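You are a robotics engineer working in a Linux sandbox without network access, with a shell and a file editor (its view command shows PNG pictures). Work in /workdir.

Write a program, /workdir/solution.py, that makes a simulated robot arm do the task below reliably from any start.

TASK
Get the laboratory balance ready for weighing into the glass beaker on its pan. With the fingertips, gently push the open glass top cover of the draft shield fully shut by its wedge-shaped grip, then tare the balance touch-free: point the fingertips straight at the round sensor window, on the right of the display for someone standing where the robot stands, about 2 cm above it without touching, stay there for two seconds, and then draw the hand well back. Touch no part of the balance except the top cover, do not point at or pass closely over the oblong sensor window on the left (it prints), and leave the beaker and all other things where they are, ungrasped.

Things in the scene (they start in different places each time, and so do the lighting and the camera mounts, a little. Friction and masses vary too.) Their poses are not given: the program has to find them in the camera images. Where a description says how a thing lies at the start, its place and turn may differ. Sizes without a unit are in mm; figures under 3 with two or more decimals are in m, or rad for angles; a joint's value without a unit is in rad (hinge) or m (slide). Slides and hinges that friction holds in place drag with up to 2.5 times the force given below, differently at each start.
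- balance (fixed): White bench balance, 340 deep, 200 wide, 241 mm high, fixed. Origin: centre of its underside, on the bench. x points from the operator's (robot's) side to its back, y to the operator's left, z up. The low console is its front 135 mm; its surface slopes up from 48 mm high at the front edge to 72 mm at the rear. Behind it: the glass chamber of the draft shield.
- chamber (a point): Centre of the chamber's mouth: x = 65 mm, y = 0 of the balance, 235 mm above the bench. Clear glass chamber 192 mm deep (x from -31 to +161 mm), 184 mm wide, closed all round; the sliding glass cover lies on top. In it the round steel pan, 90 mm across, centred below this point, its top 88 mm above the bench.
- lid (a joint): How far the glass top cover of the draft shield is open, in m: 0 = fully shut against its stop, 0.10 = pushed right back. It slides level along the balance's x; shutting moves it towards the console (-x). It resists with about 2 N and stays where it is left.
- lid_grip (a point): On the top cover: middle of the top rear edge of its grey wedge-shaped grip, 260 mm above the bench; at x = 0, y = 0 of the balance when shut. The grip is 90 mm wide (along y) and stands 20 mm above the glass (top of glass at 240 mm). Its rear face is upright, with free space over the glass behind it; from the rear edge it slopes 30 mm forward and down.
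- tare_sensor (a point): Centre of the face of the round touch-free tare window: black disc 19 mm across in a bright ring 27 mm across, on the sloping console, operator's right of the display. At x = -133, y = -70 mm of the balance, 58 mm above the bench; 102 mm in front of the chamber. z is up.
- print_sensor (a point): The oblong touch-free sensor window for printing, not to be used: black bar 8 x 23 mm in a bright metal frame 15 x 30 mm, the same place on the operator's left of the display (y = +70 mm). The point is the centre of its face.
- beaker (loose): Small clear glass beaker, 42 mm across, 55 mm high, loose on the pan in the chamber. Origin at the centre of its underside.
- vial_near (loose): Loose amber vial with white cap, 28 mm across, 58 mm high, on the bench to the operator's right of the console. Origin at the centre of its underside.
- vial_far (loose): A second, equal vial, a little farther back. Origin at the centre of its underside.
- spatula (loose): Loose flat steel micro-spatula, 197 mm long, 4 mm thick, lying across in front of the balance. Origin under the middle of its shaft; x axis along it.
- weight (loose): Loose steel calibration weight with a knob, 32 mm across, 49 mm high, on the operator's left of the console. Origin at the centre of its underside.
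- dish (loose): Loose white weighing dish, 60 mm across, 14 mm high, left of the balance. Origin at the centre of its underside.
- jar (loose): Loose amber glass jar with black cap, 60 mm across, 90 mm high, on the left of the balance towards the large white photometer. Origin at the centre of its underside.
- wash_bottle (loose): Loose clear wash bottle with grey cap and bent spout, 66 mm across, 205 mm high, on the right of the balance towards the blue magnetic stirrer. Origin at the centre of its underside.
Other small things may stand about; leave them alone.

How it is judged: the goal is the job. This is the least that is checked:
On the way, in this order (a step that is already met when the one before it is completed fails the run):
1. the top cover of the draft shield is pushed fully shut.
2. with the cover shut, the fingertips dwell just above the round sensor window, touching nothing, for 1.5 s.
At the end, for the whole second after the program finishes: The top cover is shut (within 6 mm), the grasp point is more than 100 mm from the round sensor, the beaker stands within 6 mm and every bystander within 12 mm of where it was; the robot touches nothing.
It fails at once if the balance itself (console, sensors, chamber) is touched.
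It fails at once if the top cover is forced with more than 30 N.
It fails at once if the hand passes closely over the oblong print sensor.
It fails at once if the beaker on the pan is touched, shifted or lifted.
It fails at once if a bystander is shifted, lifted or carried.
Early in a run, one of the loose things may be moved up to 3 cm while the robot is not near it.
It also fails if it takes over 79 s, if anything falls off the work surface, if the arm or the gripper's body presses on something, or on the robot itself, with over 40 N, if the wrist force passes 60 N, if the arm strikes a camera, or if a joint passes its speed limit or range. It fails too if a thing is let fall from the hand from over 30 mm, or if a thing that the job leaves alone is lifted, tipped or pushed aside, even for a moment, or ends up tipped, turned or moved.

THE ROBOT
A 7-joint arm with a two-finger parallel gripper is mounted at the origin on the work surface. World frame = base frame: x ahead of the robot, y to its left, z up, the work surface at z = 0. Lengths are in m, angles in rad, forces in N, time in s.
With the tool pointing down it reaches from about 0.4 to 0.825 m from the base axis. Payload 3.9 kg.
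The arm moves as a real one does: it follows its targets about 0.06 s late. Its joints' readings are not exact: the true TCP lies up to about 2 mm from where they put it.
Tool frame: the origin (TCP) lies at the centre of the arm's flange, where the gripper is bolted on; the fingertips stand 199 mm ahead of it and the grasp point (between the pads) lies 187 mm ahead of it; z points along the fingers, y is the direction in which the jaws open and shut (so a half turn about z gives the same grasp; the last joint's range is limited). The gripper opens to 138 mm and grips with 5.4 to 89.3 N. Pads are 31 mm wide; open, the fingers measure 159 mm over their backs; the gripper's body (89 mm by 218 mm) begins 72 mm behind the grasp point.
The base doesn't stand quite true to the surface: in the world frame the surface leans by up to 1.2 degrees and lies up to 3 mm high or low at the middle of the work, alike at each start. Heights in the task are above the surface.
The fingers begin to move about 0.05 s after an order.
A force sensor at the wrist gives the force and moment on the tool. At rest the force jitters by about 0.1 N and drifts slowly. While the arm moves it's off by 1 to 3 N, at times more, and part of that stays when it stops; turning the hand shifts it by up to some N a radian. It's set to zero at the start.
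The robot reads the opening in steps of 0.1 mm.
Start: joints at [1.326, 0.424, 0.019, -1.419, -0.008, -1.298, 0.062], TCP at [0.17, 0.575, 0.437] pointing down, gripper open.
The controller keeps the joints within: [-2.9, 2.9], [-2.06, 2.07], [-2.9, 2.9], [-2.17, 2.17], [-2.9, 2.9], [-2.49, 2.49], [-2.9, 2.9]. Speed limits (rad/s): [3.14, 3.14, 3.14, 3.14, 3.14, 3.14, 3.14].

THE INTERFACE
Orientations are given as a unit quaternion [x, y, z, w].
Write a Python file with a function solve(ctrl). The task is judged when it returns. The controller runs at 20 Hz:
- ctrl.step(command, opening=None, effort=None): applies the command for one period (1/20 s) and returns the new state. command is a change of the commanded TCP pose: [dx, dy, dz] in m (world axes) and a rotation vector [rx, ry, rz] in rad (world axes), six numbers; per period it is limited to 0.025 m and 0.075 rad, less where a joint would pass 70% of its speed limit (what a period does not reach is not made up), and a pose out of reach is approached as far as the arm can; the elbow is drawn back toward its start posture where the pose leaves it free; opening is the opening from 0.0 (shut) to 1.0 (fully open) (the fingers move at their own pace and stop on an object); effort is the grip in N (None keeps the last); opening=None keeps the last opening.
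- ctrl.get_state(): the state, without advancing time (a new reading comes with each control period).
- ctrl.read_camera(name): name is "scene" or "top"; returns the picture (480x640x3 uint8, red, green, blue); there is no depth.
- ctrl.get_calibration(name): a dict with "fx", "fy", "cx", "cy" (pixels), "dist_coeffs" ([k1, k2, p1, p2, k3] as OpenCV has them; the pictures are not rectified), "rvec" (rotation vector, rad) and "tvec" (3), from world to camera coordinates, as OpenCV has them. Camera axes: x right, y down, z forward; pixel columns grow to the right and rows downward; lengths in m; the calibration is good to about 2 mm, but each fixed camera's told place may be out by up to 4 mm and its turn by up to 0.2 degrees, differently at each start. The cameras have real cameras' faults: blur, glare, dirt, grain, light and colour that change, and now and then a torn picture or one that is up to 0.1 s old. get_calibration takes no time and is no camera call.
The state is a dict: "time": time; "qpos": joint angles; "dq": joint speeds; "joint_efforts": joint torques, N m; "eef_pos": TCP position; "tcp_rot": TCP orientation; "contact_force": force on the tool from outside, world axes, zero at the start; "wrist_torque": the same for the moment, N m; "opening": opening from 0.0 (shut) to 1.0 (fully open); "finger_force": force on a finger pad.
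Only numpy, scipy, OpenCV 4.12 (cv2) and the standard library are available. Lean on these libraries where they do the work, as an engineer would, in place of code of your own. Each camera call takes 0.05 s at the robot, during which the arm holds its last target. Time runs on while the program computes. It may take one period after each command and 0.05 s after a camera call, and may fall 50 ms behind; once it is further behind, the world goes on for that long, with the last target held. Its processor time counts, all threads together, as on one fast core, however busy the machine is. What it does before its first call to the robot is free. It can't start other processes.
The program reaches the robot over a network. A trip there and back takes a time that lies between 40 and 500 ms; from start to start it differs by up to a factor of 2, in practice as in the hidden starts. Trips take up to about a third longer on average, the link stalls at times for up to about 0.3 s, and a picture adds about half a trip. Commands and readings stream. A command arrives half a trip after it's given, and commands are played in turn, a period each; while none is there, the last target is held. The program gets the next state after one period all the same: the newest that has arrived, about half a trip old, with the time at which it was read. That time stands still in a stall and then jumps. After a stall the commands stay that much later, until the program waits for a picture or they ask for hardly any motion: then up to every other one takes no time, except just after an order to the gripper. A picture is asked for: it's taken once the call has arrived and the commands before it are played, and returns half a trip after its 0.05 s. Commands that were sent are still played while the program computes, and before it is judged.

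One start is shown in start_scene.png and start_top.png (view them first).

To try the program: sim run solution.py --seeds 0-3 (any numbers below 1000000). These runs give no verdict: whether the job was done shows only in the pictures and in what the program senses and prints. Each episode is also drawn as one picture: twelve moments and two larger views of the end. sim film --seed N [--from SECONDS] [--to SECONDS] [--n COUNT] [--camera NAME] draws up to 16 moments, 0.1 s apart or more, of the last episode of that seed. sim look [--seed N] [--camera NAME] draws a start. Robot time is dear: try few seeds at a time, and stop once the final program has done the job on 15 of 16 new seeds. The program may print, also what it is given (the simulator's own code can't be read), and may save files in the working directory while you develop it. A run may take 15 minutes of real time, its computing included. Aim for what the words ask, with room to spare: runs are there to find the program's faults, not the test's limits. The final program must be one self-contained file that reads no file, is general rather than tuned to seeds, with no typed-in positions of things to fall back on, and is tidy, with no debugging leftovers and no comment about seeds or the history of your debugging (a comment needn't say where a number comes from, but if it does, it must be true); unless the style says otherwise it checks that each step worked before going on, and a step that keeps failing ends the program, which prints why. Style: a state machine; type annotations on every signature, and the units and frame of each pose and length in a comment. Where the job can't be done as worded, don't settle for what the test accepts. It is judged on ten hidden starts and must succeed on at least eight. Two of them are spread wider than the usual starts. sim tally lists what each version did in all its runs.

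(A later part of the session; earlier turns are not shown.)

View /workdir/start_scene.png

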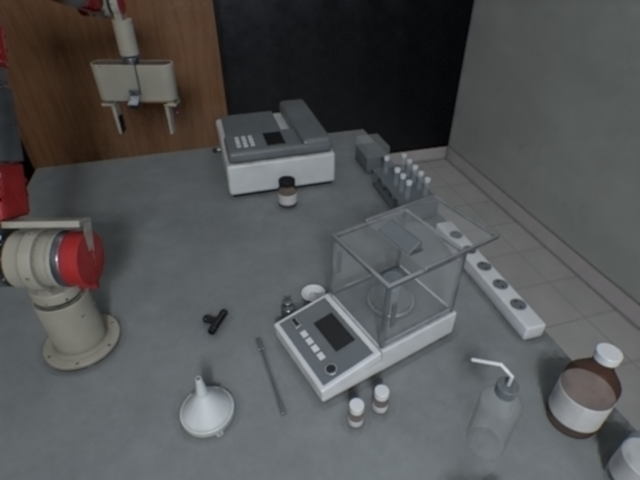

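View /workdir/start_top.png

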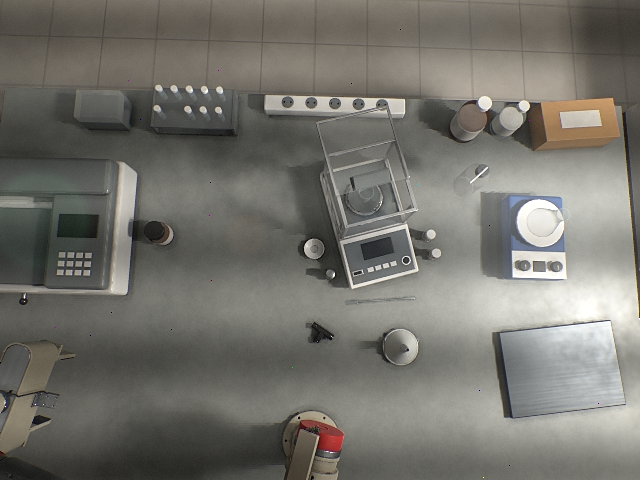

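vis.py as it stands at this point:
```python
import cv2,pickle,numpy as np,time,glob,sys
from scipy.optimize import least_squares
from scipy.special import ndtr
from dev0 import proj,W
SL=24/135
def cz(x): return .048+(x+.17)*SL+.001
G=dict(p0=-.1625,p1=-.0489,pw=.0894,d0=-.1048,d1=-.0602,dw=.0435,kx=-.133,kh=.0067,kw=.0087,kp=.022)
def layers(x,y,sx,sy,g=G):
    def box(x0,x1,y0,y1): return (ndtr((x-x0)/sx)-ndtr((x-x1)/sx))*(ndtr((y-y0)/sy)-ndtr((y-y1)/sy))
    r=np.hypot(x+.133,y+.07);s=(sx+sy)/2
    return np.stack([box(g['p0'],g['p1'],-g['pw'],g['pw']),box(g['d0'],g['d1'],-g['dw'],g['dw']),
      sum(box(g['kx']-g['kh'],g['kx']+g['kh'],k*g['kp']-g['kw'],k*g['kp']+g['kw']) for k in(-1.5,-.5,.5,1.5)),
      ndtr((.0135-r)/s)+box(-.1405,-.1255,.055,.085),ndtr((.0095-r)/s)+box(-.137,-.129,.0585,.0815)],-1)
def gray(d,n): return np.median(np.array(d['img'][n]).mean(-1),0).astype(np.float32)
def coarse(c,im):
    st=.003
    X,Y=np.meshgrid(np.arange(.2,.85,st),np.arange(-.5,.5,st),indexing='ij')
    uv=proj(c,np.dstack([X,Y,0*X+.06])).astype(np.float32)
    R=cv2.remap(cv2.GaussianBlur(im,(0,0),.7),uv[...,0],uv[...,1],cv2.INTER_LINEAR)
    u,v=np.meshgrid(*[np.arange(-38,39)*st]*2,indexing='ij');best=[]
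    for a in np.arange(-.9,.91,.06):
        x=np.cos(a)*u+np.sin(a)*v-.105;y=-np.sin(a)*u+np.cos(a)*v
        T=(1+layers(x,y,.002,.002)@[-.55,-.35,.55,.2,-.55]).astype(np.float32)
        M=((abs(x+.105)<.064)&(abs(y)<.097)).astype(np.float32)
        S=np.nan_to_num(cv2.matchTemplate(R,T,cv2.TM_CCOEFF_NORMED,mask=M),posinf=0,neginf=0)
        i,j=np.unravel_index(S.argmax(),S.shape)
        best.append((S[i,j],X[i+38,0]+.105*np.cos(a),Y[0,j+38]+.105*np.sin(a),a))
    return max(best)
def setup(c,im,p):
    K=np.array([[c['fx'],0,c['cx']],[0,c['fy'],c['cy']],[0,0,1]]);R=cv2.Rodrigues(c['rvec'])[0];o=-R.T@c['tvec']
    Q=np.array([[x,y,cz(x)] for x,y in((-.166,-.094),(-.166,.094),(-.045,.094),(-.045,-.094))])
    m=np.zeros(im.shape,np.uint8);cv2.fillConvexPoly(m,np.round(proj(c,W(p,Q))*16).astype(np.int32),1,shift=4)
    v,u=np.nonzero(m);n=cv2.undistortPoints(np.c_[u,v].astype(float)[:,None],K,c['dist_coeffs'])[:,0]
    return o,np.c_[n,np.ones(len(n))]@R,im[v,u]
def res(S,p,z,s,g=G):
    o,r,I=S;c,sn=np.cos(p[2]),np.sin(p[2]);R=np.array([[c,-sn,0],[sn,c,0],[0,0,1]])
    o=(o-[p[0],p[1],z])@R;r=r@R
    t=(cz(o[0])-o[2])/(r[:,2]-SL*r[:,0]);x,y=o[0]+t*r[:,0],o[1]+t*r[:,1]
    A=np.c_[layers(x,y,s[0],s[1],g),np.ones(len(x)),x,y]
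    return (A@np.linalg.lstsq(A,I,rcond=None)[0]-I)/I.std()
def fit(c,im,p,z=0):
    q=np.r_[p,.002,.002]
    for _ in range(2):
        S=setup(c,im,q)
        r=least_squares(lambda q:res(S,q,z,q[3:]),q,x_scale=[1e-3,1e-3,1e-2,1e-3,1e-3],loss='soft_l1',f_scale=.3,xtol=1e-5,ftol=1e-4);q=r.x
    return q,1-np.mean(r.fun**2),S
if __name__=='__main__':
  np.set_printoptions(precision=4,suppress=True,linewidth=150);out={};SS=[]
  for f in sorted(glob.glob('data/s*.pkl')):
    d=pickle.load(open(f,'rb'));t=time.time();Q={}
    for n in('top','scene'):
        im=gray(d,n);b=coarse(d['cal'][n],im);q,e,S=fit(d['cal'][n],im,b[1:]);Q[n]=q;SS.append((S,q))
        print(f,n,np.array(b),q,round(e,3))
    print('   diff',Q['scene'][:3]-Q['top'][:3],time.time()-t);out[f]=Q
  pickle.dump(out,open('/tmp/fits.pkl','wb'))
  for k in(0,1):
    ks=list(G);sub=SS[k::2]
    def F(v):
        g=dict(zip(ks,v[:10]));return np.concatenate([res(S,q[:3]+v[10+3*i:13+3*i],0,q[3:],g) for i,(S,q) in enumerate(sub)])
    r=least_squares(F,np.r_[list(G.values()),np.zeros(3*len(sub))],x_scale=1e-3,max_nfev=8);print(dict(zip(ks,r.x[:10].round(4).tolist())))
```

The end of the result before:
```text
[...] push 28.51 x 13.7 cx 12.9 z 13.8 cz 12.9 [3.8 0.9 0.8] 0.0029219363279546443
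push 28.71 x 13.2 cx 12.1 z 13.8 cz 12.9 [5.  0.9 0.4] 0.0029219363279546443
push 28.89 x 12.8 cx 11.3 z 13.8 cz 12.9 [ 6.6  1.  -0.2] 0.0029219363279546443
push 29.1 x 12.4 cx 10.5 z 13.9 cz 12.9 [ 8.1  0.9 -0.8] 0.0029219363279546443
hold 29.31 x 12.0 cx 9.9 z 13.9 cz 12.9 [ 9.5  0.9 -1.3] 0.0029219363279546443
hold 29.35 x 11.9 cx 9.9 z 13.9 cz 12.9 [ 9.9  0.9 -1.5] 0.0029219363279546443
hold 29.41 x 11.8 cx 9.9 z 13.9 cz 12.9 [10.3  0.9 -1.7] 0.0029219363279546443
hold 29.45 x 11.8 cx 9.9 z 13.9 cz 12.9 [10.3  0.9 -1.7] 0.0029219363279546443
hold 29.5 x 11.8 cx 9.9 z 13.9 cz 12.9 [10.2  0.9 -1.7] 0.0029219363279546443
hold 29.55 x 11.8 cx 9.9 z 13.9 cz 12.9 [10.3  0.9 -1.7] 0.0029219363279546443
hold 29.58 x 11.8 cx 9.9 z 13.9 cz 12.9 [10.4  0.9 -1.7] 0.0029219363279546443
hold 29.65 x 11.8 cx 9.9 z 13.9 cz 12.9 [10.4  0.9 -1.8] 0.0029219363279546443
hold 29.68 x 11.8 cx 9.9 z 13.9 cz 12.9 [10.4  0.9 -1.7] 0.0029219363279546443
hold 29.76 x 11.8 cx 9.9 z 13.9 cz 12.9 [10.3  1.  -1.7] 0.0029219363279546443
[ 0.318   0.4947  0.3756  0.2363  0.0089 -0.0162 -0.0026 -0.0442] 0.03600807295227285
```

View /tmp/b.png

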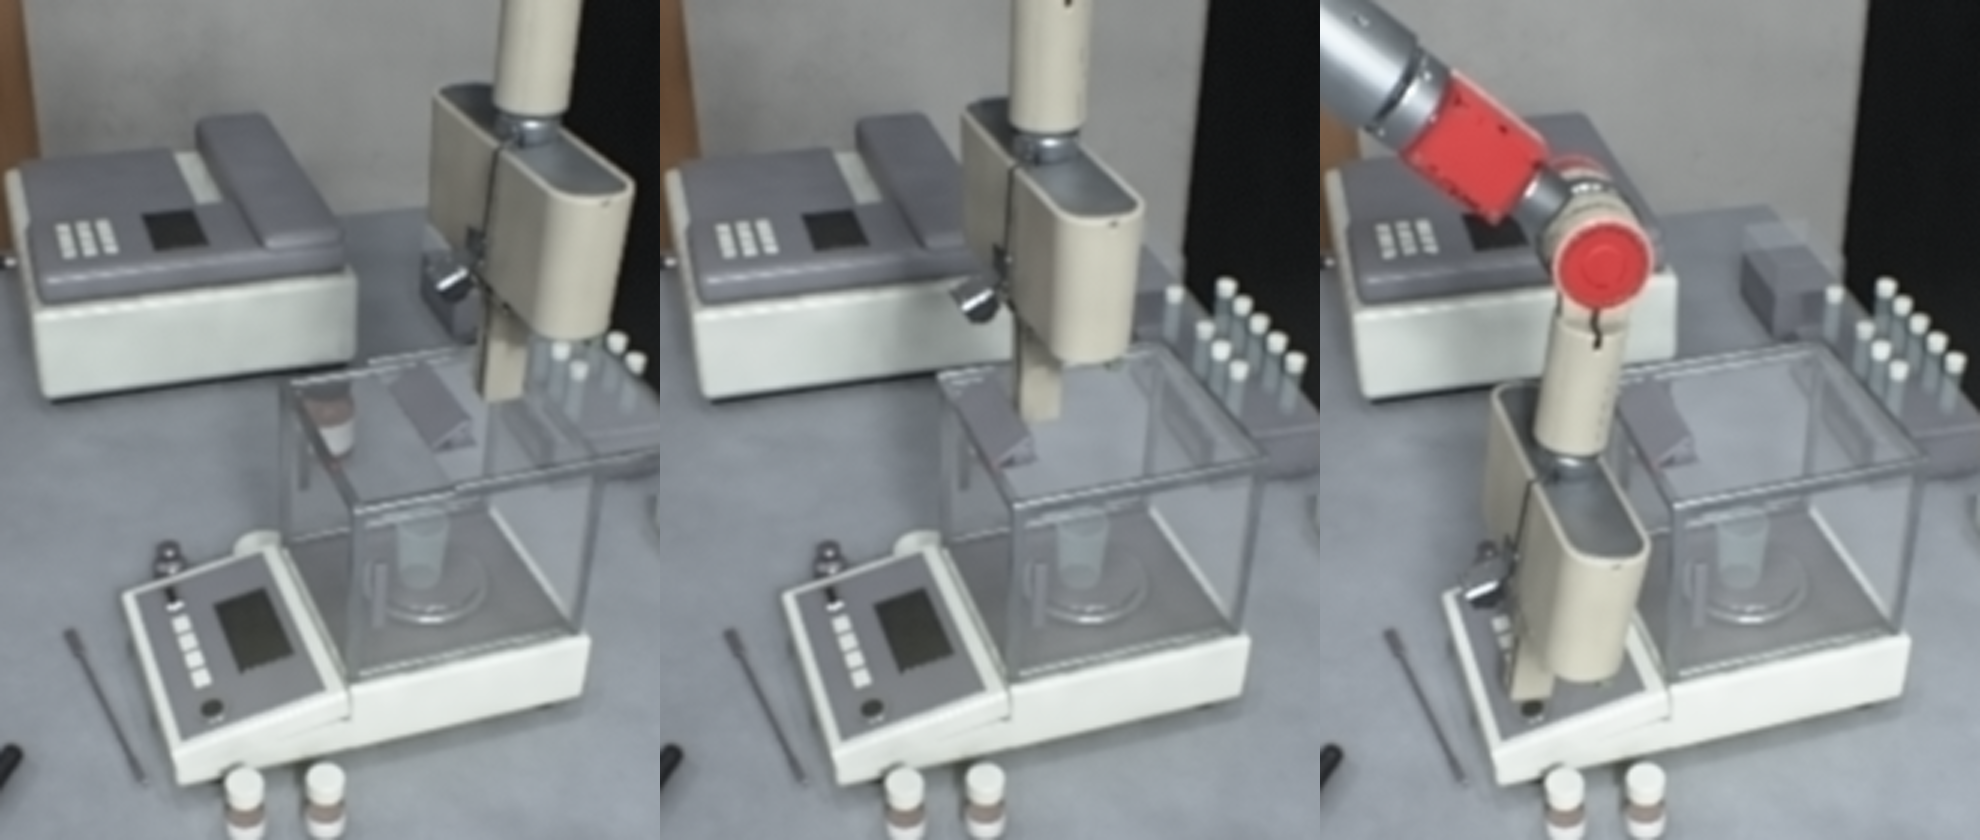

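```bash
cd /workdir; cat > an2.py <<'E'
import pickle,numpy as np,itertools
from scipy.spatial.transform import Rotation as Rot
from scipy.optimize import least_squares
np.set_printoptions(precision=4,suppress=True,linewidth=150)
L=pickle.load(open('data/e1.pkl','rb'))['log'][::5]
Q=np.array([s['qpos'] for s in L]);P=np.array([s['eef_pos'] for s in L]);T=Rot.from_quat([s['tcp_rot'] for s in L])
for s3,s5,s7 in itertools.product((1,-1),repeat=3):
    R=Rot.identity(len(Q));A=[]
    for i,(a,sg) in enumerate(zip('zyzyzyz',[1,1,s3,-1,s5,-1,s7])):
        R=R*Rot.from_euler(a,sg*Q[:,i]);A.append(R.as_matrix())
    e=(R.inv()*T);e=(e*e[0].inv()).magnitude().max()
    M=np.concatenate([A[0],A[2],A[4],A[6]],2).reshape(-1,12);x=np.linalg.lstsq(M,P.ravel(),rcond=None)[0]
    print(s3,s5,s7,round(e,4),x,abs(M@x-P.ravel()).max())
E
python3 an2.py
```

```bash
cd /workdir; for s in $(seq 100 129); do sim look --seed $s --camera top; done | tail -3; ls pics | head -40
```

```text
1 1 1 0.0 [-0.      0.0656  0.2339  0.     -0.057   0.5019 -0.     -0.0414  0.4061  0.     -0.      0.1441] 1.2212453270876722e-15
1 1 -1 2.2588 [-0.      0.0656  0.2339 -0.     -0.057   0.5019  0.     -0.0414  0.4061 -0.      0.      0.1441] 2.7200464103316335e-15
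1 -1 1 0.0969 [ 0.0102  0.1227  0.1366 -0.012  -0.2487  0.5121  0.0055  0.0807  0.4082  0.0105  0.0101  0.0558] 0.004876231773289663
1 -1 -1 2.2667 [-0.0001  0.1295  0.1347 -0.008  -0.2682  0.511   0.0054  0.12    0.4068  0.0025 -0.0158  0.0514] 0.007601393241441989
-1 1 1 0.3216 [ 0.0521 -0.6681 -0.4616 -0.0862  1.0998  0.5351  0.0258 -0.5895  0.3988  0.0255  0.1194 -0.5086] 0.054201293394706584
-1 1 -1 2.5322 [ 0.1211 -0.4929 -0.4087 -0.1199  0.7072  0.5591  0.0378 -0.1938  0.4082  0.0709 -0.0528 -0.4321] 0.0439133024381407
-1 -1 1 0.313 [ 0.22   -0.4231 -0.0544 -0.1817  0.4556  0.464  -0.0147 -0.1435  0.3256 -0.0109  0.0855 -0.0723] 0.05321102304356262
-1 -1 -1 2.5402 [ 0.2622 -0.0526  0.2215 -0.1701  0.4122  0.4901 -0.0053 -0.428   0.3592  0.0566  0.0469  0.2082] 0.04766799803628432
```

```text
picture: /workdir/pics/look_28.png
picture: /workdir/pics/look_29.png
picture: /workdir/pics/look_30.png
film_9_3.png
look_1.png
look_10.png
look_11.png
look_12.png
look_13.png
look_14.png
look_15.png
look_16.png
look_17.png
look_18.png
look_19.png
look_2.png
look_20.png
look_21.png
look_22.png
look_23.png
look_24.png
look_25.png
look_26.png
look_27.png
look_28.png
look_29.png
look_3.png
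look_30.png
look_4.png
look_5.png
look_6.png
look_7.png
look_8.png
look_9.png
```

```bash
cd /workdir; python3 -c "
import cv2,numpy as np
I=[cv2.imread(f'pics/look_{i}.png') for i in range(1,31)];print(I[0].shape)
I=[i[70:390,150:540] for i in I]
cv2.imwrite('/tmp/a.png',np.vstack([np.hstack(I[k:k+5]) for k in range(0,30,5)]))"
```

View /tmp/a.png

```text
(480, 640, 3)
```

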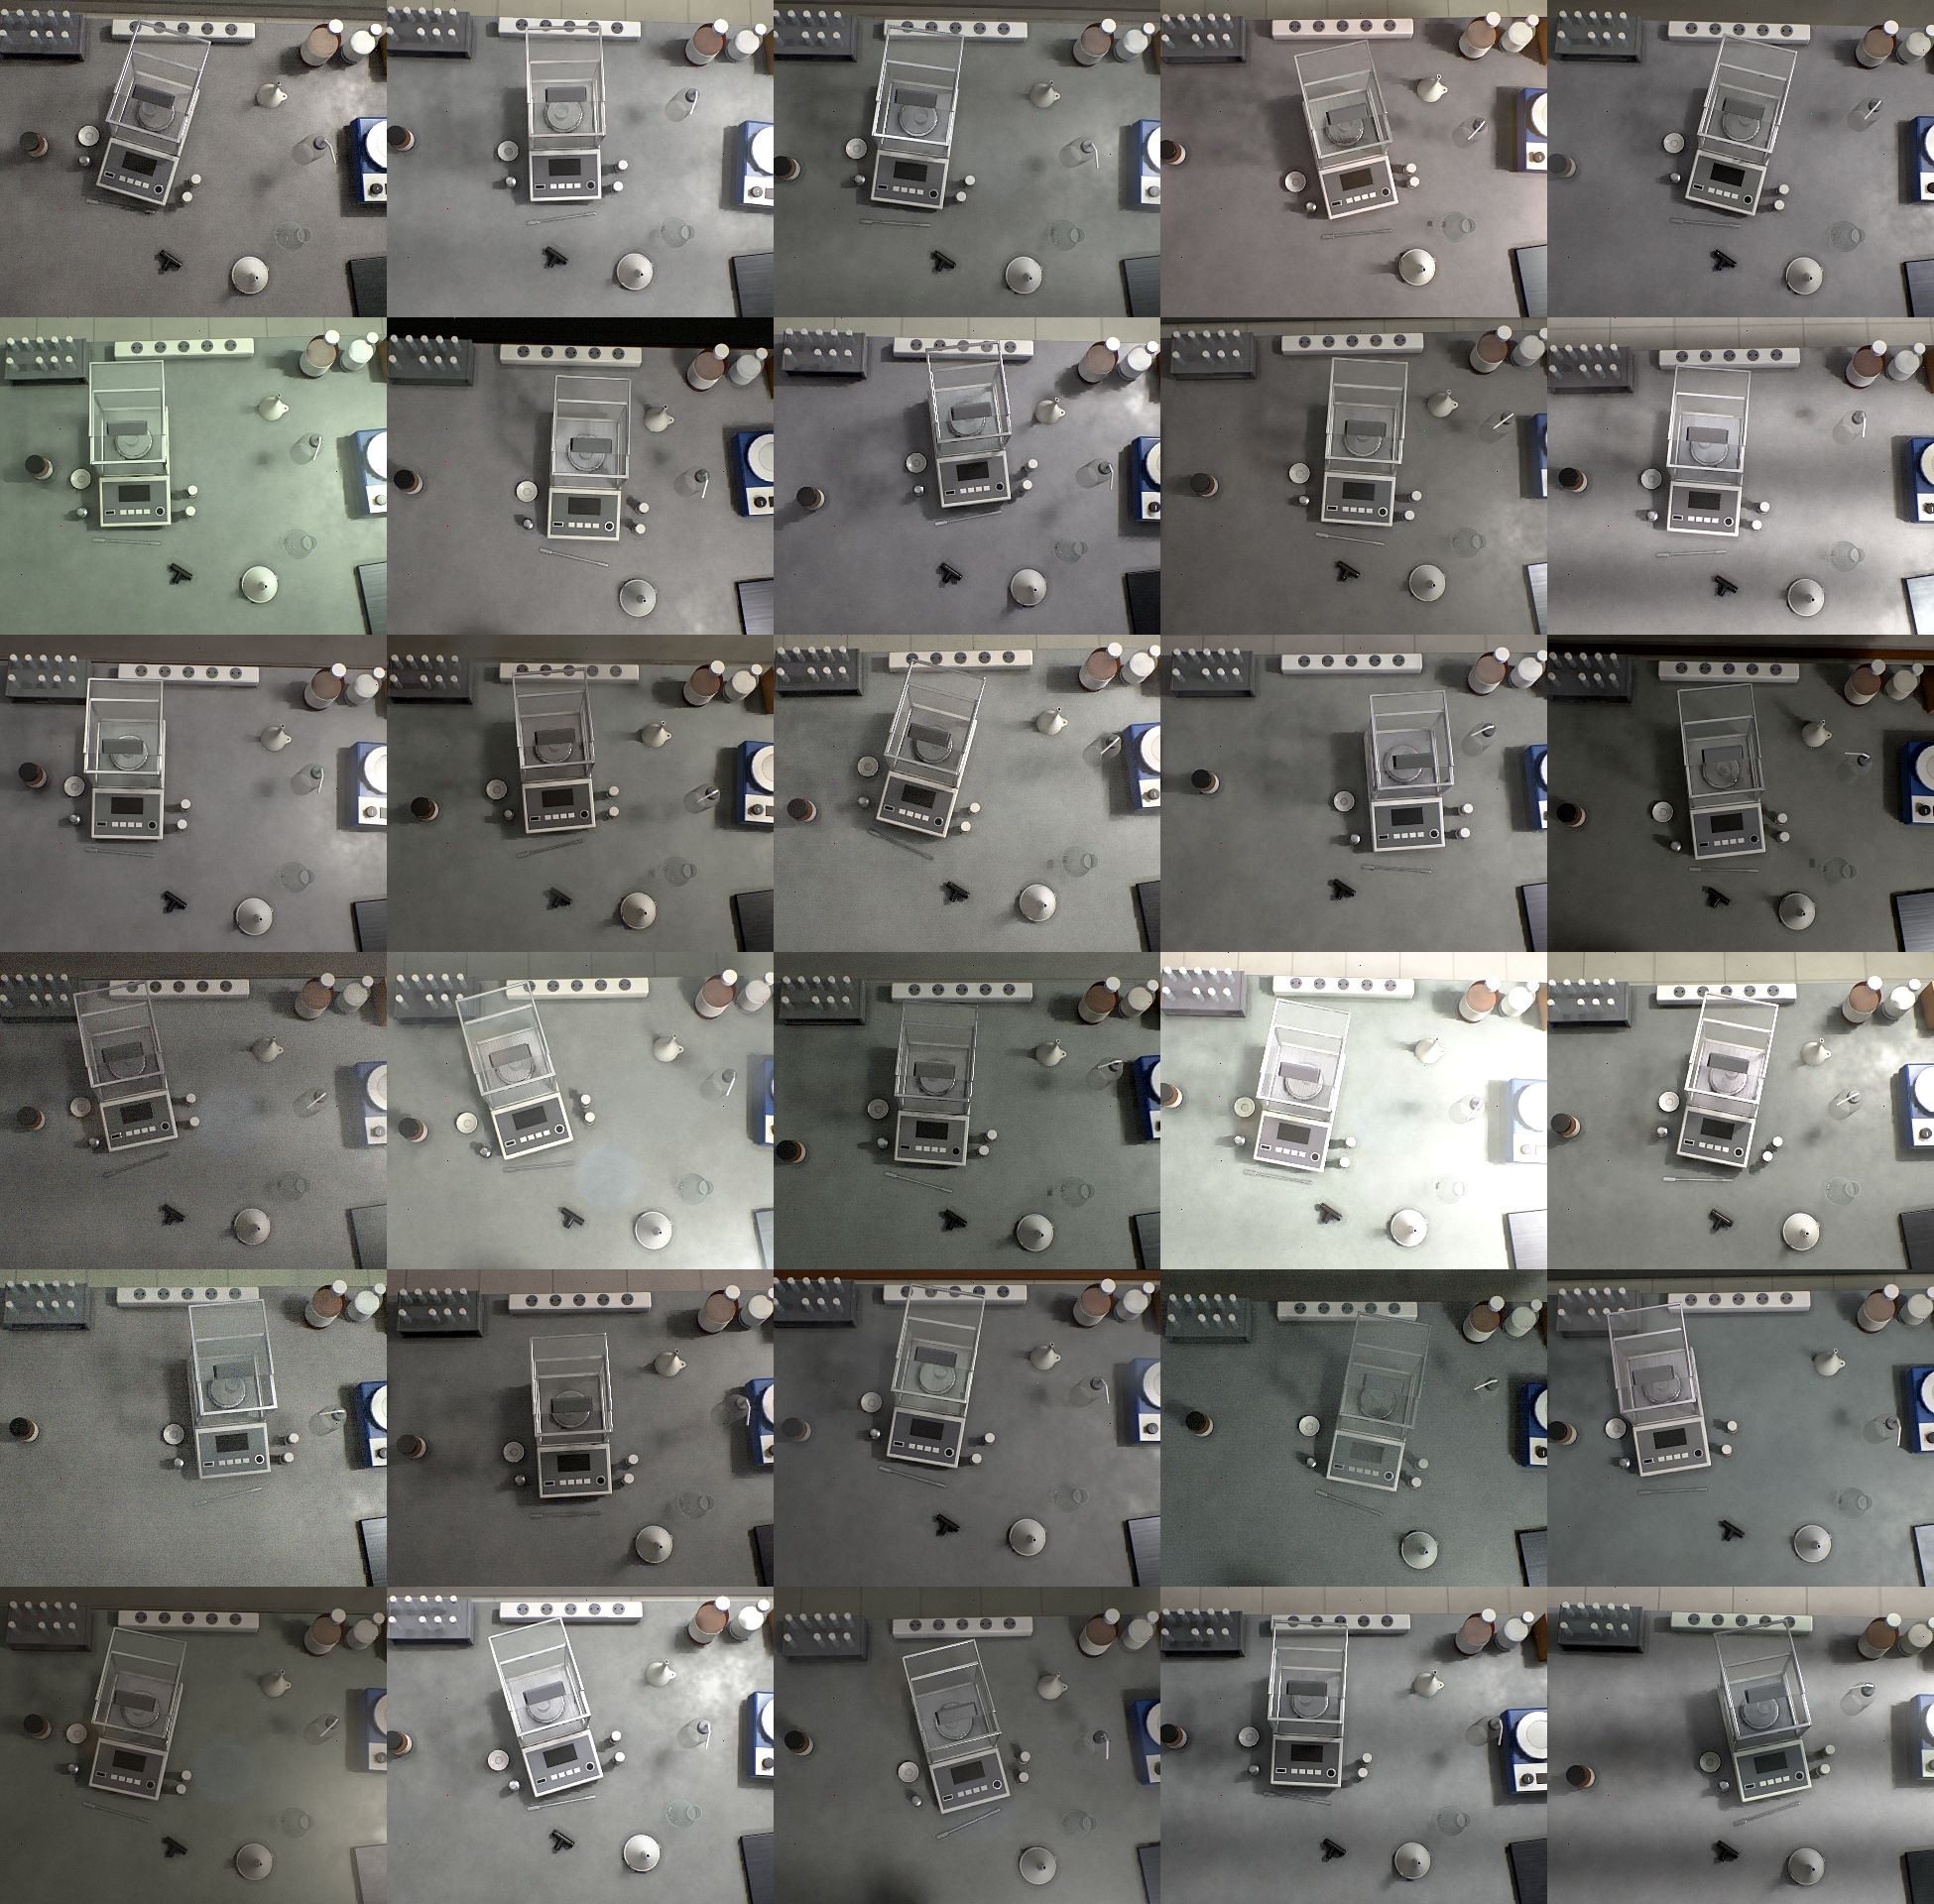

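```bash
cd /workdir; cat > solution.py <<'E'
"""Shut the balance's draft-shield cover, then tare the balance touch-free.

The console is located in both cameras. The closed fingers go down behind the farthest place
the cover's grip can be and push until the stop is felt, then hover over the round window.

Units are m, rad, N and s throughout. Frames:
  world    the robot's base: x ahead, y left, z up.
  balance  centre of its underside: x to its back, y to the operator's left, z up.
  tool     the flange: z along the fingers, y along the jaws' travel.
"""
from dataclasses import dataclass
from enum import Enum, auto
from typing import Any, Callable

import cv2
import numpy as np
from scipy.optimize import least_squares
from scipy.spatial.transform import Rotation
from scipy.special import ndtr

Array = np.ndarray

# Robot.
PERIOD = 0.05                    # s
FLANGE_TO_TIP = 0.199            # m, along tool z
WRIST_TO_TIP = 0.343             # m, along tool z
FINGER_HALF_WIDTH = 0.0155       # m, along tool x
WRIST_RADIUS = (0.405, 0.745)    # m, comfortable distances of the wrist from the base axis
FINGERS_TOGETHER = 0.01          # share of the full opening
FREE_SPEED = 0.25                # m/s, mean
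TURN_SPEED = 0.6                 # rad/s, mean
COLLISION_FORCE = 12.0           # N, change of force that stops a free move

# Balance: m, balance frame. Rectangles are (x from, x to, y from, y to).
GLASS_Z = 0.240
GRIP_Z = 0.260
LID_TRAVEL = 0.100               # the grip's rear face is at x = 0 when shut
TARE_WINDOW = np.array([-0.133, -0.070, 0.058])
PANEL_CENTRE = np.array([-0.105, 0.0, 0.0606])
PANEL_SLOPE = 24 / 135           # rise per unit of x
CONSOLE = (-0.166, -0.045, -0.094, 0.094)   # the part that is compared with the pictures
PANEL = (-0.1623, -0.0482, -0.090, 0.090)
DISPLAY = (-0.1042, -0.0590, -0.0438, 0.0438)
KEYS = [(-0.1393, -0.1265, y - 0.0086, y + 0.0086) for y in (-0.033, -0.011, 0.011, 0.033)]
PRINT_FRAME = (-0.1405, -0.1255, 0.055, 0.085)
PRINT_BAR = (-0.137, -0.129, 0.0585, 0.0815)
RING_RADIUS = 0.0135
DISC_RADIUS = 0.0095

# Perception.
CAMERAS = ("top", "scene")
SEARCH_AREA = (0.20, 0.85, -0.50, 0.50)     # m, world x and y ranges
SEARCH_YAWS = np.arange(-0.9, 0.91, 0.06)   # rad, about world z
SEARCH_CELL = 0.003              # m
LAYER_CONTRAST = np.array([-0.55, -0.35, 0.55, 0.2, -0.55])   # typical, see console_layers
MIN_FIT_QUALITY = 0.7            # share of the console's grey-level variance explained
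RAY_SIGMA = 0.002                # m, expected error of a line of sight at the console
BENCH_SIGMA = 0.006              # m, expected departure of the bench from world z = 0
MAX_RAY_MISS = 0.008             # m
MAX_YAW_SPREAD = 0.04            # rad, between the cameras

# Job. Heights are the fingertips' in the balance frame.
TRAVEL_Z = 0.305                 # m
PUSH_Z = (GLASS_Z + GRIP_Z) / 2  # m
BEHIND_GRIP = 0.015              # m, gap to the grip of a cover that is right back
MAX_PUSH_LEAN = 0.35             # rad
DESCENT_SPEED = 0.015            # m/s
PUSH_SPEED = 0.022               # m/s
CREEP_SPEED = 0.004              # m/s
STOP_WINDOW = 0.012              # m, how far from its expected place the stop may be felt
MAX_LID_DRAG = 5.0               # N
STOP_FORCE = 4.0                 # N, above the drag
GLASS_FORCE = 4.0                # N, upward force that means the fingertips are on the glass
MISS_STEP = 0.007                # m, how much lower to push after passing over the grip
HOVER_GAP = 0.020                # m
HOVER_TURN = -0.2                # rad about z: swings the hand's overhang away from the bottle
MAX_HOVER_LEAN = 0.12            # rad
HOVER_TOLERANCE = 0.003          # m
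HOVER_TIME = 2.0                 # s
MAX_TRIES = 3


class StepFailed(Exception):
    """A step did not do what it should; the message says why."""


@dataclass(frozen=True)
class Pose:
    """A position (m) and an orientation, both in the world frame."""

    position: Array
    rotation: Rotation

    def to_world(self, local: Array) -> Array:
        """Points (m) in this pose's own frame -> world frame."""
        return self.position + self.rotation.apply(local)

    def to_local(self, world: Array) -> Array:
        """Points (m) in the world frame -> this pose's own frame."""
        return self.rotation.inv().apply(world - self.position)


def upright_pose(x: float, y: float, z: float, yaw: float) -> Pose:
    """The pose at x, y, z (m, world), turned by yaw (rad) about world z."""
    return Pose(np.array([x, y, z]), Rotation.from_euler("z", yaw))


# ---------------------------------------------------------------- perception

class View:
    """A grey picture from one fixed camera, with that camera's geometry."""

    def __init__(self, ctrl: Any, name: str) -> None:
        cal = ctrl.get_calibration(name)
        self.matrix = np.array([[cal["fx"], 0, cal["cx"]], [0, cal["fy"], cal["cy"]], [0, 0, 1]])
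        self.distortion, self.rvec, self.tvec = (
            np.array(cal[key], float) for key in ("dist_coeffs", "rvec", "tvec"))
        self.to_world = Rotation.from_rotvec(self.rvec).inv()
        self.centre = -self.to_world.apply(self.tvec)   # m, world
        frames = [ctrl.read_camera(name).mean(axis=2) for _ in range(3)]
        self.grey = np.median(frames, axis=0).astype(np.float32)

    def project(self, points: Array) -> Array:
        """Points (..., 3; m, world) -> pixels (..., 2)."""
        pixels, _ = cv2.projectPoints(
            points.reshape(-1, 3), self.rvec, self.tvec, self.matrix, self.distortion)
        return pixels.reshape(*points.shape[:-1], 2)

    def rays(self, pixels: Array) -> Array:
        """Pixels (n, 2) -> directions of their lines of sight (n, 3; world)."""
        flat = cv2.undistortPoints(pixels[:, None].astype(float), self.matrix, self.distortion)
        return self.to_world.apply(np.c_[flat[:, 0], np.ones(len(pixels))])


@dataclass(frozen=True)
class Sighting:
    """The console as one camera sees it."""

    camera: Array      # m, world
    direction: Array   # unit vector, world, from the camera to the panel's centre
    yaw: float         # rad, of the balance about world z
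    quality: float     # share of the grey-level variance explained


def panel_height(x: Array) -> Array:
    """Height of the console's face at x (both m, balance frame)."""
    return PANEL_CENTRE[2] + PANEL_SLOPE * (x - PANEL_CENTRE[0])


def console_layers(x: Array, y: Array, blur_x: float, blur_y: float) -> Array:
    """Blurred masks of panel, display, keys, window frames and windows (m, balance frame)."""
    def box(x0: float, x1: float, y0: float, y1: float) -> Array:
        return ((ndtr((x - x0) / blur_x) - ndtr((x - x1) / blur_x))
                * (ndtr((y - y0) / blur_y) - ndtr((y - y1) / blur_y)))

    def disc(radius: float) -> Array:
        distance = np.hypot(x - TARE_WINDOW[0], y - TARE_WINDOW[1])
        return ndtr(2 * (radius - distance) / (blur_x + blur_y))

    return np.stack([box(*PANEL), box(*DISPLAY), sum(box(*key) for key in KEYS),
                     box(*PRINT_FRAME) + disc(RING_RADIUS),
                     box(*PRINT_BAR) + disc(DISC_RADIUS)], axis=-1)


def search_console(view: View) -> Array:
    """Rough x, y (m) and yaw (rad) of the balance in the world, by matching in a plan view."""
    xs = np.arange(*SEARCH_AREA[:2], SEARCH_CELL)
    ys = np.arange(*SEARCH_AREA[2:], SEARCH_CELL)
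    grid = np.stack(np.meshgrid(xs, ys, PANEL_CENTRE[2:], indexing="ij"), axis=-1)[:, :, 0]
    plan = cv2.remap(cv2.GaussianBlur(view.grey, (0, 0), 0.7),
                     view.project(grid).astype(np.float32), None, cv2.INTER_LINEAR)
    half = int(np.hypot(CONSOLE[1] - PANEL_CENTRE[0], CONSOLE[3]) / SEARCH_CELL) + 1   # cells
    ahead, left = np.mgrid[-half:half + 1, -half:half + 1] * SEARCH_CELL
    matches = []
    for yaw in SEARCH_YAWS:
        cos, sin = np.cos(yaw), np.sin(yaw)
        x, y = PANEL_CENTRE[0] + cos * ahead + sin * left, cos * left - sin * ahead
        template = 1 + console_layers(x, y, 0.002, 0.002) @ LAYER_CONTRAST
        mask = (CONSOLE[0] < x) & (x < CONSOLE[1]) & (CONSOLE[2] < y) & (y < CONSOLE[3])
        scores = cv2.matchTemplate(plan, template.astype(np.float32), cv2.TM_CCOEFF_NORMED,
                                   mask=mask.astype(np.float32))
        scores[~(np.abs(scores) <= 1)] = 0   # undefined where the picture is blank
        _, score, _, (column, row) = cv2.minMaxLoc(scores)
        matches.append((score, xs[row + half] - cos * PANEL_CENTRE[0],
                        ys[column + half] - sin * PANEL_CENTRE[0], yaw))
    return np.array(max(matches)[1:])


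def console_misfit(params: Array, camera: Array, rays: Array, grey: Array) -> Array:
    """Model minus picture along the rays (world), with the best grey level for each layer.

    params: the balance's x, y (m) and yaw (rad) in the world; the blur along its x and y (m).
    """
    balance = upright_pose(params[0], params[1], 0.0, params[2])
    origin, along = balance.to_local(camera), balance.rotation.inv().apply(rays)
    reach = (panel_height(origin[0]) - origin[2]) / (along[:, 2] - PANEL_SLOPE * along[:, 0])
    x, y, _ = (origin + reach[:, None] * along).T
    basis = np.c_[console_layers(x, y, *np.hypot(params[3:], 0.0005)), np.ones_like(x), x, y]
    return basis @ np.linalg.lstsq(basis, grey, rcond=None)[0] - grey


def fit_console(view: View, guess: Array) -> Sighting:
    """Refine a guess at the balance's x, y (m) and yaw (rad) in the world against one picture."""
    x = np.array(CONSOLE)[[0, 0, 1, 1]]
    corners = np.c_[x, np.array(CONSOLE)[[2, 3, 3, 2]], panel_height(x)]   # m, balance frame
    params, quality = np.r_[guess, 0.002, 0.002], 0.0
    for _ in range(2):
        outline = view.project(upright_pose(*params[:2], 0.0, params[2]).to_world(corners))
        mask = np.zeros(view.grey.shape, np.uint8)
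        cv2.fillConvexPoly(mask, np.round(outline * 16).astype(np.int32), 1, shift=4)
        rows, columns = np.nonzero(mask)
        grey = view.grey[rows, columns]
        if len(grey) < 200 or grey.std() < 1:
            quality = 0.0
            break
        fit = least_squares(
            console_misfit, params, x_scale=[1e-3, 1e-3, 1e-2, 1e-3, 1e-3], loss="soft_l1",
            f_scale=0.3, ftol=1e-4, max_nfev=30,
            args=(view.centre, view.rays(np.c_[columns, rows]), grey / grey.std()))
        params, quality = fit.x, 1 - float(np.mean(fit.fun ** 2))
    sight = upright_pose(*params[:2], 0.0, params[2]).to_world(PANEL_CENTRE) - view.centre
    return Sighting(view.centre, sight / np.linalg.norm(sight), params[2], quality)


def sight_console(views: list[View]) -> list[Sighting]:
    """Each camera's best fit, started from its own search result and from the other's."""
    guesses = [search_console(view) for view in views]
    sightings = []
    for view in views:
        fits = [fit_console(view, guess) for guess in guesses]
        sightings.append(fits[np.argmax([fit.quality for fit in fits])])
    return sightings


def triangulate(sightings: list[Sighting]) -> Pose:
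    """The balance's pose: where the lines of sight meet, near the nominal bench height."""
    def misses(point: Array) -> Array:
        return np.array([np.cross(point - s.camera, s.direction) for s in sightings])

    def residuals(point: Array) -> Array:
        return np.r_[misses(point).ravel() / RAY_SIGMA,
                     (point[2] - PANEL_CENTRE[2]) / BENCH_SIGMA]

    centre = least_squares(residuals, np.ones(3)).x   # m, world
    yaws = [s.yaw for s in sightings]
    if (np.linalg.norm(misses(centre), axis=1).max() > MAX_RAY_MISS
            or np.ptp(yaws) > MAX_YAW_SPREAD
            or abs(centre[2] - PANEL_CENTRE[2]) > 2.5 * BENCH_SIGMA):
        raise StepFailed("the cameras disagree about the console")
    rotation = Rotation.from_euler("z", np.mean(yaws))
    return Pose(centre - rotation.apply(PANEL_CENTRE), rotation)


# -------------------------------------------------------------------- motion

class Arm:
    """Moves the hand. Its poses are the fingertips' position with the tool's orientation."""

    def __init__(self, ctrl: Any) -> None:
        self.ctrl = ctrl
        self.state = ctrl.get_state()
        self.target = self.tip   # the pose to which the commands sent so far lead

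    @property
    def tip(self) -> Pose:
        """The latest measured pose."""
        rotation = Rotation.from_quat(self.state["tcp_rot"])
        return Pose(self.state["eef_pos"] + rotation.apply([0, 0, FLANGE_TO_TIP]), rotation)

    @property
    def force(self) -> Array:
        """The latest force on the tool (N, world axes)."""
        return np.array(self.state["contact_force"])

    def command(self, pose: Pose) -> None:
        """Spend one period going to a pose close to the present target."""
        flange = np.array([0, 0, -FLANGE_TO_TIP])   # m, from the fingertips, tool axes
        shift = pose.to_world(flange) - self.target.to_world(flange)
        turn = (pose.rotation * self.target.rotation.inv()).as_rotvec()
        self.state = self.ctrl.step(np.r_[shift, turn], opening=FINGERS_TOGETHER)
        self.target = pose

    def settle(self) -> None:
        """Wait until the arm is at rest and the state shows it."""
        for _ in range(5):
            self.command(self.target)
        self.ctrl.read_camera(CAMERAS[0])   # returns only once all commands have been played
        self.state = self.ctrl.get_state()

    def slide(self, shift: Array, speed: float, stop: Callable[[], bool] | None = None) -> bool:
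        """Move by shift (m, world) at a steady speed (m/s); True if stop() cut it short."""
        start = self.target
        steps = int(np.linalg.norm(shift) / (speed * PERIOD)) + 1
        for share in np.linspace(0, 1, steps + 1)[1:]:
            self.command(Pose(start.position + share * shift, start.rotation))
            if stop is not None and stop():
                return True
        return False

    def glide(self, goal: Pose, speed: float) -> None:
        """Move smoothly along a straight line at a mean speed (m/s), and come to rest."""
        start, rest_force = self.target, self.force
        shift = goal.position - start.position
        turn = (goal.rotation * start.rotation.inv()).as_rotvec()
        duration = 0.3 + max(np.linalg.norm(shift) / speed, np.linalg.norm(turn) / TURN_SPEED)
        for phase in np.linspace(0, np.pi, int(duration / PERIOD) + 1)[1:]:
            share = (1 - np.cos(phase)) / 2
            self.command(Pose(start.position + share * shift,
                              Rotation.from_rotvec(share * turn) * start.rotation))
            if np.linalg.norm(self.force - rest_force) > COLLISION_FORCE:
                self.slide(start.position - self.target.position, speed / 2)
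                self.settle()
                raise StepFailed("the hand met an unexpected force")
        self.settle()

    def move(self, goal: Pose, tolerance: float = 0.012, speed: float = FREE_SPEED) -> None:
        """Glide through free space until measured within tolerance (m) of the goal."""
        for _ in range(4):
            self.glide(goal, speed)
            self.target = self.tip
            error = np.linalg.norm(self.tip.position - goal.position)
            if error < tolerance:
                return
        raise StepFailed(f"the hand stays {error * 1000:.0f} mm from its goal")


# ------------------------------------------------------------- state machine

class State(Enum):
    LOCATE = auto()
    APPROACH = auto()
    LOWER = auto()
    PUSH = auto()
    CROSS = auto()
    TARE = auto()
    WITHDRAW = auto()
    DONE = auto()


class Job:
    """Each state's method checks its own result, and returns the next state or raises."""

    def __init__(self, ctrl: Any) -> None:
        self.ctrl = ctrl
        self.arm = Arm(ctrl)
        self.balance: Pose | None = None
        self.push_z = PUSH_Z   # m, balance frame
        self.failures = dict.fromkeys(State, 0)

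    def run(self) -> None:
        # state: (its method, the state to go on from if it fails)
        table = {
            State.LOCATE: (self.locate, State.LOCATE),
            State.APPROACH: (self.approach, State.APPROACH),
            State.LOWER: (self.lower, State.LOWER),
            State.PUSH: (self.push, State.LOWER),
            State.CROSS: (self.cross, State.CROSS),
            State.TARE: (self.tare, State.CROSS),
            State.WITHDRAW: (self.withdraw, State.WITHDRAW),
        }
        state = State.LOCATE
        while state is not State.DONE:
            action, recovery = table[state]
            try:
                state = action()
            except StepFailed as reason:
                self.report(f"{state.name} failed: {reason}")
                self.failures[state] += 1
                if self.failures[state] == MAX_TRIES:
                    self.report(f"giving up: {state.name} failed {MAX_TRIES} times")
                    return
                state = recovery
        self.report("done")

    def report(self, text: str) -> None:
        print(f"[{self.ctrl.get_state()['time']:5.1f} s] {text}")

    def tip_on_balance(self) -> Array:
        """The measured fingertip position (m, balance frame)."""
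        return self.balance.to_local(self.arm.tip.position)

    def hand_pose(self, tip: Array, lean: float, turn: float = 0.0) -> Pose:
        """Fingers down at tip (m, balance frame), the hand's long side across the balance.

        lean (rad) tilts the wrist to the balance's back; turn (rad) spins about the fingers.
        """
        attitude = Rotation.from_euler("YZX", [lean, turn, np.pi])
        return Pose(self.balance.to_world(tip), self.balance.rotation * attitude)

    def lean_for_reach(self, tip: Array, limit: float) -> float:
        """The lean (rad) that keeps the wrist in easy reach for tip (m, balance frame)."""
        radius = np.linalg.norm(self.balance.to_world(tip)[:2])
        lean = (np.clip(radius, *WRIST_RADIUS) - radius) / WRIST_TO_TIP
        return float(np.clip(lean, -limit, limit))

    def push_geometry(self) -> tuple[float, float, float]:
        """Lean (rad) and the fingertips' x (m, balance frame) at the push's start and stop."""
        start_x = LID_TRAVEL + BEHIND_GRIP + FINGER_HALF_WIDTH
        lean = self.lean_for_reach(np.array([start_x, 0.0, PUSH_Z]), MAX_PUSH_LEAN)
        stop_x = FINGER_HALF_WIDTH / np.cos(lean) + (GRIP_Z - PUSH_Z) * abs(np.tan(lean))
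        return lean, stop_x + LID_TRAVEL + BEHIND_GRIP, stop_x

    def hover_pose(self, height: float) -> Pose:
        """Pointing at the round window from a height (m, balance frame)."""
        lean = self.lean_for_reach(TARE_WINDOW, MAX_HOVER_LEAN)
        x = TARE_WINDOW[0] + HOVER_GAP * np.tan(lean)
        return self.hand_pose(np.array([x, TARE_WINDOW[1], height]), lean, HOVER_TURN)

    def rise(self) -> None:
        """Go straight up to the travel height, unless already there."""
        climb = TRAVEL_Z - self.tip_on_balance()[2]
        if climb > 0.015:
            tip = self.arm.tip
            self.arm.move(Pose(tip.position + [0, 0, climb], tip.rotation), speed=0.15)

    def locate(self) -> State:
        sightings = sight_console([View(self.ctrl, name) for name in CAMERAS])
        qualities = ", ".join(f"{name} {s.quality:.2f}" for name, s in zip(CAMERAS, sightings))
        good = [s for s in sightings if s.quality > MIN_FIT_QUALITY]
        last_try = self.failures[State.LOCATE] == MAX_TRIES - 1
        if len(good) < (1 if last_try else len(CAMERAS)):
            raise StepFailed(f"the console is not seen clearly (fit: {qualities})")
        self.balance = triangulate(good)
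        self.report(f"balance at {np.round(self.balance.position, 4)} m, "
                    f"yaw {self.balance.rotation.as_rotvec()[2]:.3f} rad (fit: {qualities})")
        return State.APPROACH

    def approach(self) -> State:
        """Swing round the base in a wide arc, which passes well behind the print window."""
        self.arm.settle()
        self.arm.target = self.arm.tip
        self.rise()
        lean, start_x, _ = self.push_geometry()
        start, goal = self.arm.tip, self.hand_pose(np.array([start_x, 0.0, TRAVEL_Z]), lean)
        middle = (start.position + goal.position) / 2   # m, world
        radius = np.linalg.norm([start.position[:2], goal.position[:2]], axis=1).mean()
        middle[:2] *= radius / np.linalg.norm(middle[:2])
        self.arm.move(Pose(middle, Rotation.concatenate([start.rotation, goal.rotation]).mean()))
        self.arm.move(goal)
        if self.arm.state["opening"] > FINGERS_TOGETHER + 0.03:
            raise StepFailed("the fingers did not close")
        return State.LOWER

    def lower(self) -> State:
        """Bring the fingertips down behind the grip, clear of the glass."""
        arm = self.arm
        lean, start_x, _ = self.push_geometry()
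        if self.tip_on_balance()[0] < start_x - BEHIND_GRIP:
            self.rise()
        arm.move(self.hand_pose(np.array([start_x, 0.0, GRIP_Z + 0.015]), lean), 0.003, 0.1)
        rest_force = arm.force

        def on_glass() -> bool:
            return arm.force[2] - rest_force[2] > GLASS_FORCE

        drop = self.push_z - self.tip_on_balance()[2]
        cut_short = arm.slide(np.array([0, 0, drop]), DESCENT_SPEED, on_glass)
        arm.settle()
        if on_glass():
            self.push_z = self.tip_on_balance()[2] + PUSH_Z - GLASS_Z
            arm.slide(np.array([0, 0, 0.015]), PUSH_SPEED)
            arm.settle()
            raise StepFailed("the glass is higher than it looked")
        if cut_short or abs(self.tip_on_balance()[2] - self.push_z) > 0.004:
            raise StepFailed("the fingertips did not get to the grip's height")
        return State.PUSH

    def push(self) -> State:
        """Push the grip until the cover holds more than its drag, at the place of its stop."""
        arm = self.arm
        _, _, stop_x = self.push_geometry()
        back = self.balance.rotation.apply([1.0, 0, 0])   # the balance's x in the world
        rest_force = arm.force
        history = []   # N, resistance in each period
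        limit = MAX_LID_DRAG + 2 * STOP_FORCE

        def resistance() -> float:
            return float((arm.force - rest_force) @ back)

        def blocked() -> bool:
            history.append(resistance())
            return history[-1] > limit

        if not arm.slide((stop_x + STOP_WINDOW - self.tip_on_balance()[0]) * back,
                         PUSH_SPEED, blocked):
            limit = max(np.median(history[-10:]), MAX_LID_DRAG) + STOP_FORCE
            arm.slide(-(2 * STOP_WINDOW + 0.004) * back, CREEP_SPEED, blocked)
        arm.settle()
        held, offset = resistance(), self.tip_on_balance()[0] - stop_x
        arm.slide(0.015 * back, PUSH_SPEED)
        arm.settle()
        arm.target = arm.tip
        if held < limit - STOP_FORCE / 2:
            if offset < -STOP_WINDOW:
                self.push_z -= MISS_STEP
            raise StepFailed(f"the cover's stop was not felt ({held:.1f} N)")
        if abs(offset) > STOP_WINDOW:
            raise StepFailed(f"blocked {offset * 1000:+.0f} mm from the expected stop")
        self.report(f"cover shut: its stop held {held:.1f} N, "
                    f"{offset * 1000:+.1f} mm from where it was expected")
        return State.CROSS

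    def cross(self) -> State:
        """Go over the chamber's front wall to high above the round window."""
        self.rise()
        self.arm.move(self.hover_pose(TRAVEL_Z), 0.004)
        return State.TARE

    def tare(self) -> State:
        arm = self.arm
        hover_z = TARE_WINDOW[2] + HOVER_GAP
        hover = self.hover_pose(hover_z)
        arm.move(self.hover_pose(hover_z + 0.060), 0.004, 0.12)
        rest_force = arm.force
        arm.move(hover, HOVER_TOLERANCE / 2, 0.08)
        began, worst = arm.state["time"], 0.0
        while arm.state["time"] - began < HOVER_TIME:
            arm.command(arm.target)
            worst = max(worst, np.linalg.norm(arm.tip.position - hover.position))
            if np.linalg.norm(arm.force - rest_force) > COLLISION_FORCE / 2:
                raise StepFailed("the hand touches something")
            if worst > HOVER_TOLERANCE:
                raise StepFailed("the hand drifted off the round window")
        self.report(f"hovered for {arm.state['time'] - began:.1f} s, "
                    f"within {worst * 1000:.1f} mm of the planned point")
        return State.WITHDRAW

    def withdraw(self) -> State:
        self.arm.move(self.hover_pose(TRAVEL_Z), speed=0.15)
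        return State.DONE


def solve(ctrl: Any) -> None:
    Job(ctrl).run()
E
cat > off.py <<'E'
import pickle,glob,time,numpy as np,solution as S
class C:
    def __init__(s,d): s.d=d;s.i=0
    def get_calibration(s,n): return s.d['cal'][n]
    def read_camera(s,n): s.i+=1;return s.d['img'][n][s.i%3]
for f in sorted(glob.glob('data/s*.pkl')):
    c=C(pickle.load(open(f,'rb')));t=time.process_time()
    g=S.sight_console([S.View(c,n) for n in S.CAMERAS]);p=S.triangulate(g)
    print(f,p.position.round(4),[(round(float(s.yaw),3),round(s.quality,2)) for s in g],round(time.process_time()-t,1))
E
python3 off.py
```

```text
data/s0.pkl [ 0.5566 -0.1385  0.0047] [(-0.291, 0.96), (-0.29, 0.96)] 2.5
data/s1.pkl [ 0.5298  0.1777 -0.0018] [(0.271, 0.94), (0.276, 0.96)] 2.4
data/s2.pkl [ 0.5575 -0.12    0.0038] [(-0.246, 0.96), (-0.248, 0.97)] 2.4
data/s3.pkl [0.5885 0.0366 0.0034] [(0.053, 0.97), (0.052, 0.95)] 3.1
data/s4.pkl [0.5692 0.1166 0.0021] [(-0.253, 0.95), (-0.258, 0.95)] 2.6
data/s5.pkl [0.5778 0.179  0.001 ] [(-0.13, 0.97), (-0.124, 0.95)] 2.3
data/s6.pkl [0.6365 0.0356 0.005 ] [(-0.071, 0.94), (-0.066, 0.97)] 2.4
data/s7.pkl [0.5963 0.1831 0.0022] [(-0.162, 0.96), (-0.17, 0.95)] 2.2
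```

```bash
cd /workdir; python3 - <<'E'
s=open('solution.py').read()
s=s.replace("HOVER_TOLERANCE = 0.003          # m","HOVER_TOLERANCE = 0.002          # m").replace("HOVER_TOLERANCE / 2, 0.08","HOVER_TOLERANCE, 0.08").replace("if worst > HOVER_TOLERANCE:","if worst > 2 * HOVER_TOLERANCE:")
open('solution.py','w').write(s)
E
sim run solution.py --seeds 1,116,120,123
```

```text
seed 1: ran (34.9 s, 0.98 s of it while the program computed)
  peaks (forces smoothed over 0.04 s; joint_speed as a share of its limit): {'wrist_N': 11.21, 'joint_speed': 0.19}
  printed:
    [  2.4 s] balance at [ 0.5298  0.1777 -0.0018] m, yaw 0.274 rad (fit: top 0.96, scene 0.96)
    [ 22.8 s] cover shut: its stop held 10.6 N, -3.2 mm from where it was expected
    [ 31.2 s] hovered for 2.0 s, within 0.8 mm of the planned point
    [ 33.5 s] done
seed 116: ran (47.18 s, 1.0 s of it while the program computed)
  peaks (forces smoothed over 0.04 s; joint_speed as a share of its limit): {'wrist_N': 12.33, 'joint_speed': 0.17}
  printed:
    [  2.3 s] balance at [ 0.6365  0.1157 -0.0058] m, yaw 0.273 rad (fit: top 0.97, scene 0.96)
    [  9.9 s] APPROACH failed: the hand met an unexpected force
    [ 19.6 s] LOWER failed: the glass is higher than it looked
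    [ 33.6 s] cover shut: its stop held 11.8 N, -3.8 mm from where it was expected
    [ 43.5 s] hovered for 2.0 s, within 0.6 mm of the planned point
    [ 45.8 s] done
seed 120: ran (39.46 s, 1.35 s of it while the program computed)
  peaks (forces smoothed over 0.04 s; joint_speed as a share of its limit): {'wrist_N': 10.57, 'joint_speed': 0.18}
  printed:
    [  2.5 s] balance at [ 0.59   -0.1613  0.006 ] m, yaw 0.094 rad (fit: top 0.93, scene 0.98)
    [ 24.1 s] cover shut: its stop held 10.3 N, -2.4 mm from where it was expected
    [ 29.1 s] CROSS failed: the hand stays 4 mm from its goal
    [ 35.8 s] hovered for 2.2 s, within 0.6 mm of the planned point
    [ 38.1 s] done
seed 123: ran (38.13 s, 1.0 s of it while the program computed)
  peaks (forces smoothed over 0.04 s; joint_speed as a share of its limit): {'wrist_N': 12.5, 'joint_speed': 0.21}
  printed:
    [  2.2 s] balance at [ 0.5997 -0.1123  0.0034] m, yaw -0.189 rad (fit: top 0.90, scene 0.97)
    [ 24.6 s] cover shut: its stop held 11.7 N, -5.4 mm from where it was expected
    [ 34.5 s] hovered for 2.0 s, within 0.7 mm of the planned point
    [ 36.8 s] done
seed 1 drawn, picture: /workdir/pics/film_13_1.png
seed 116 drawn, picture: /workdir/pics/film_13_116.png
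seed 120 drawn, picture: /workdir/pics/film_13_120.png
seed 123 drawn, picture: /workdir/pics/film_13_123.png
4 run
```

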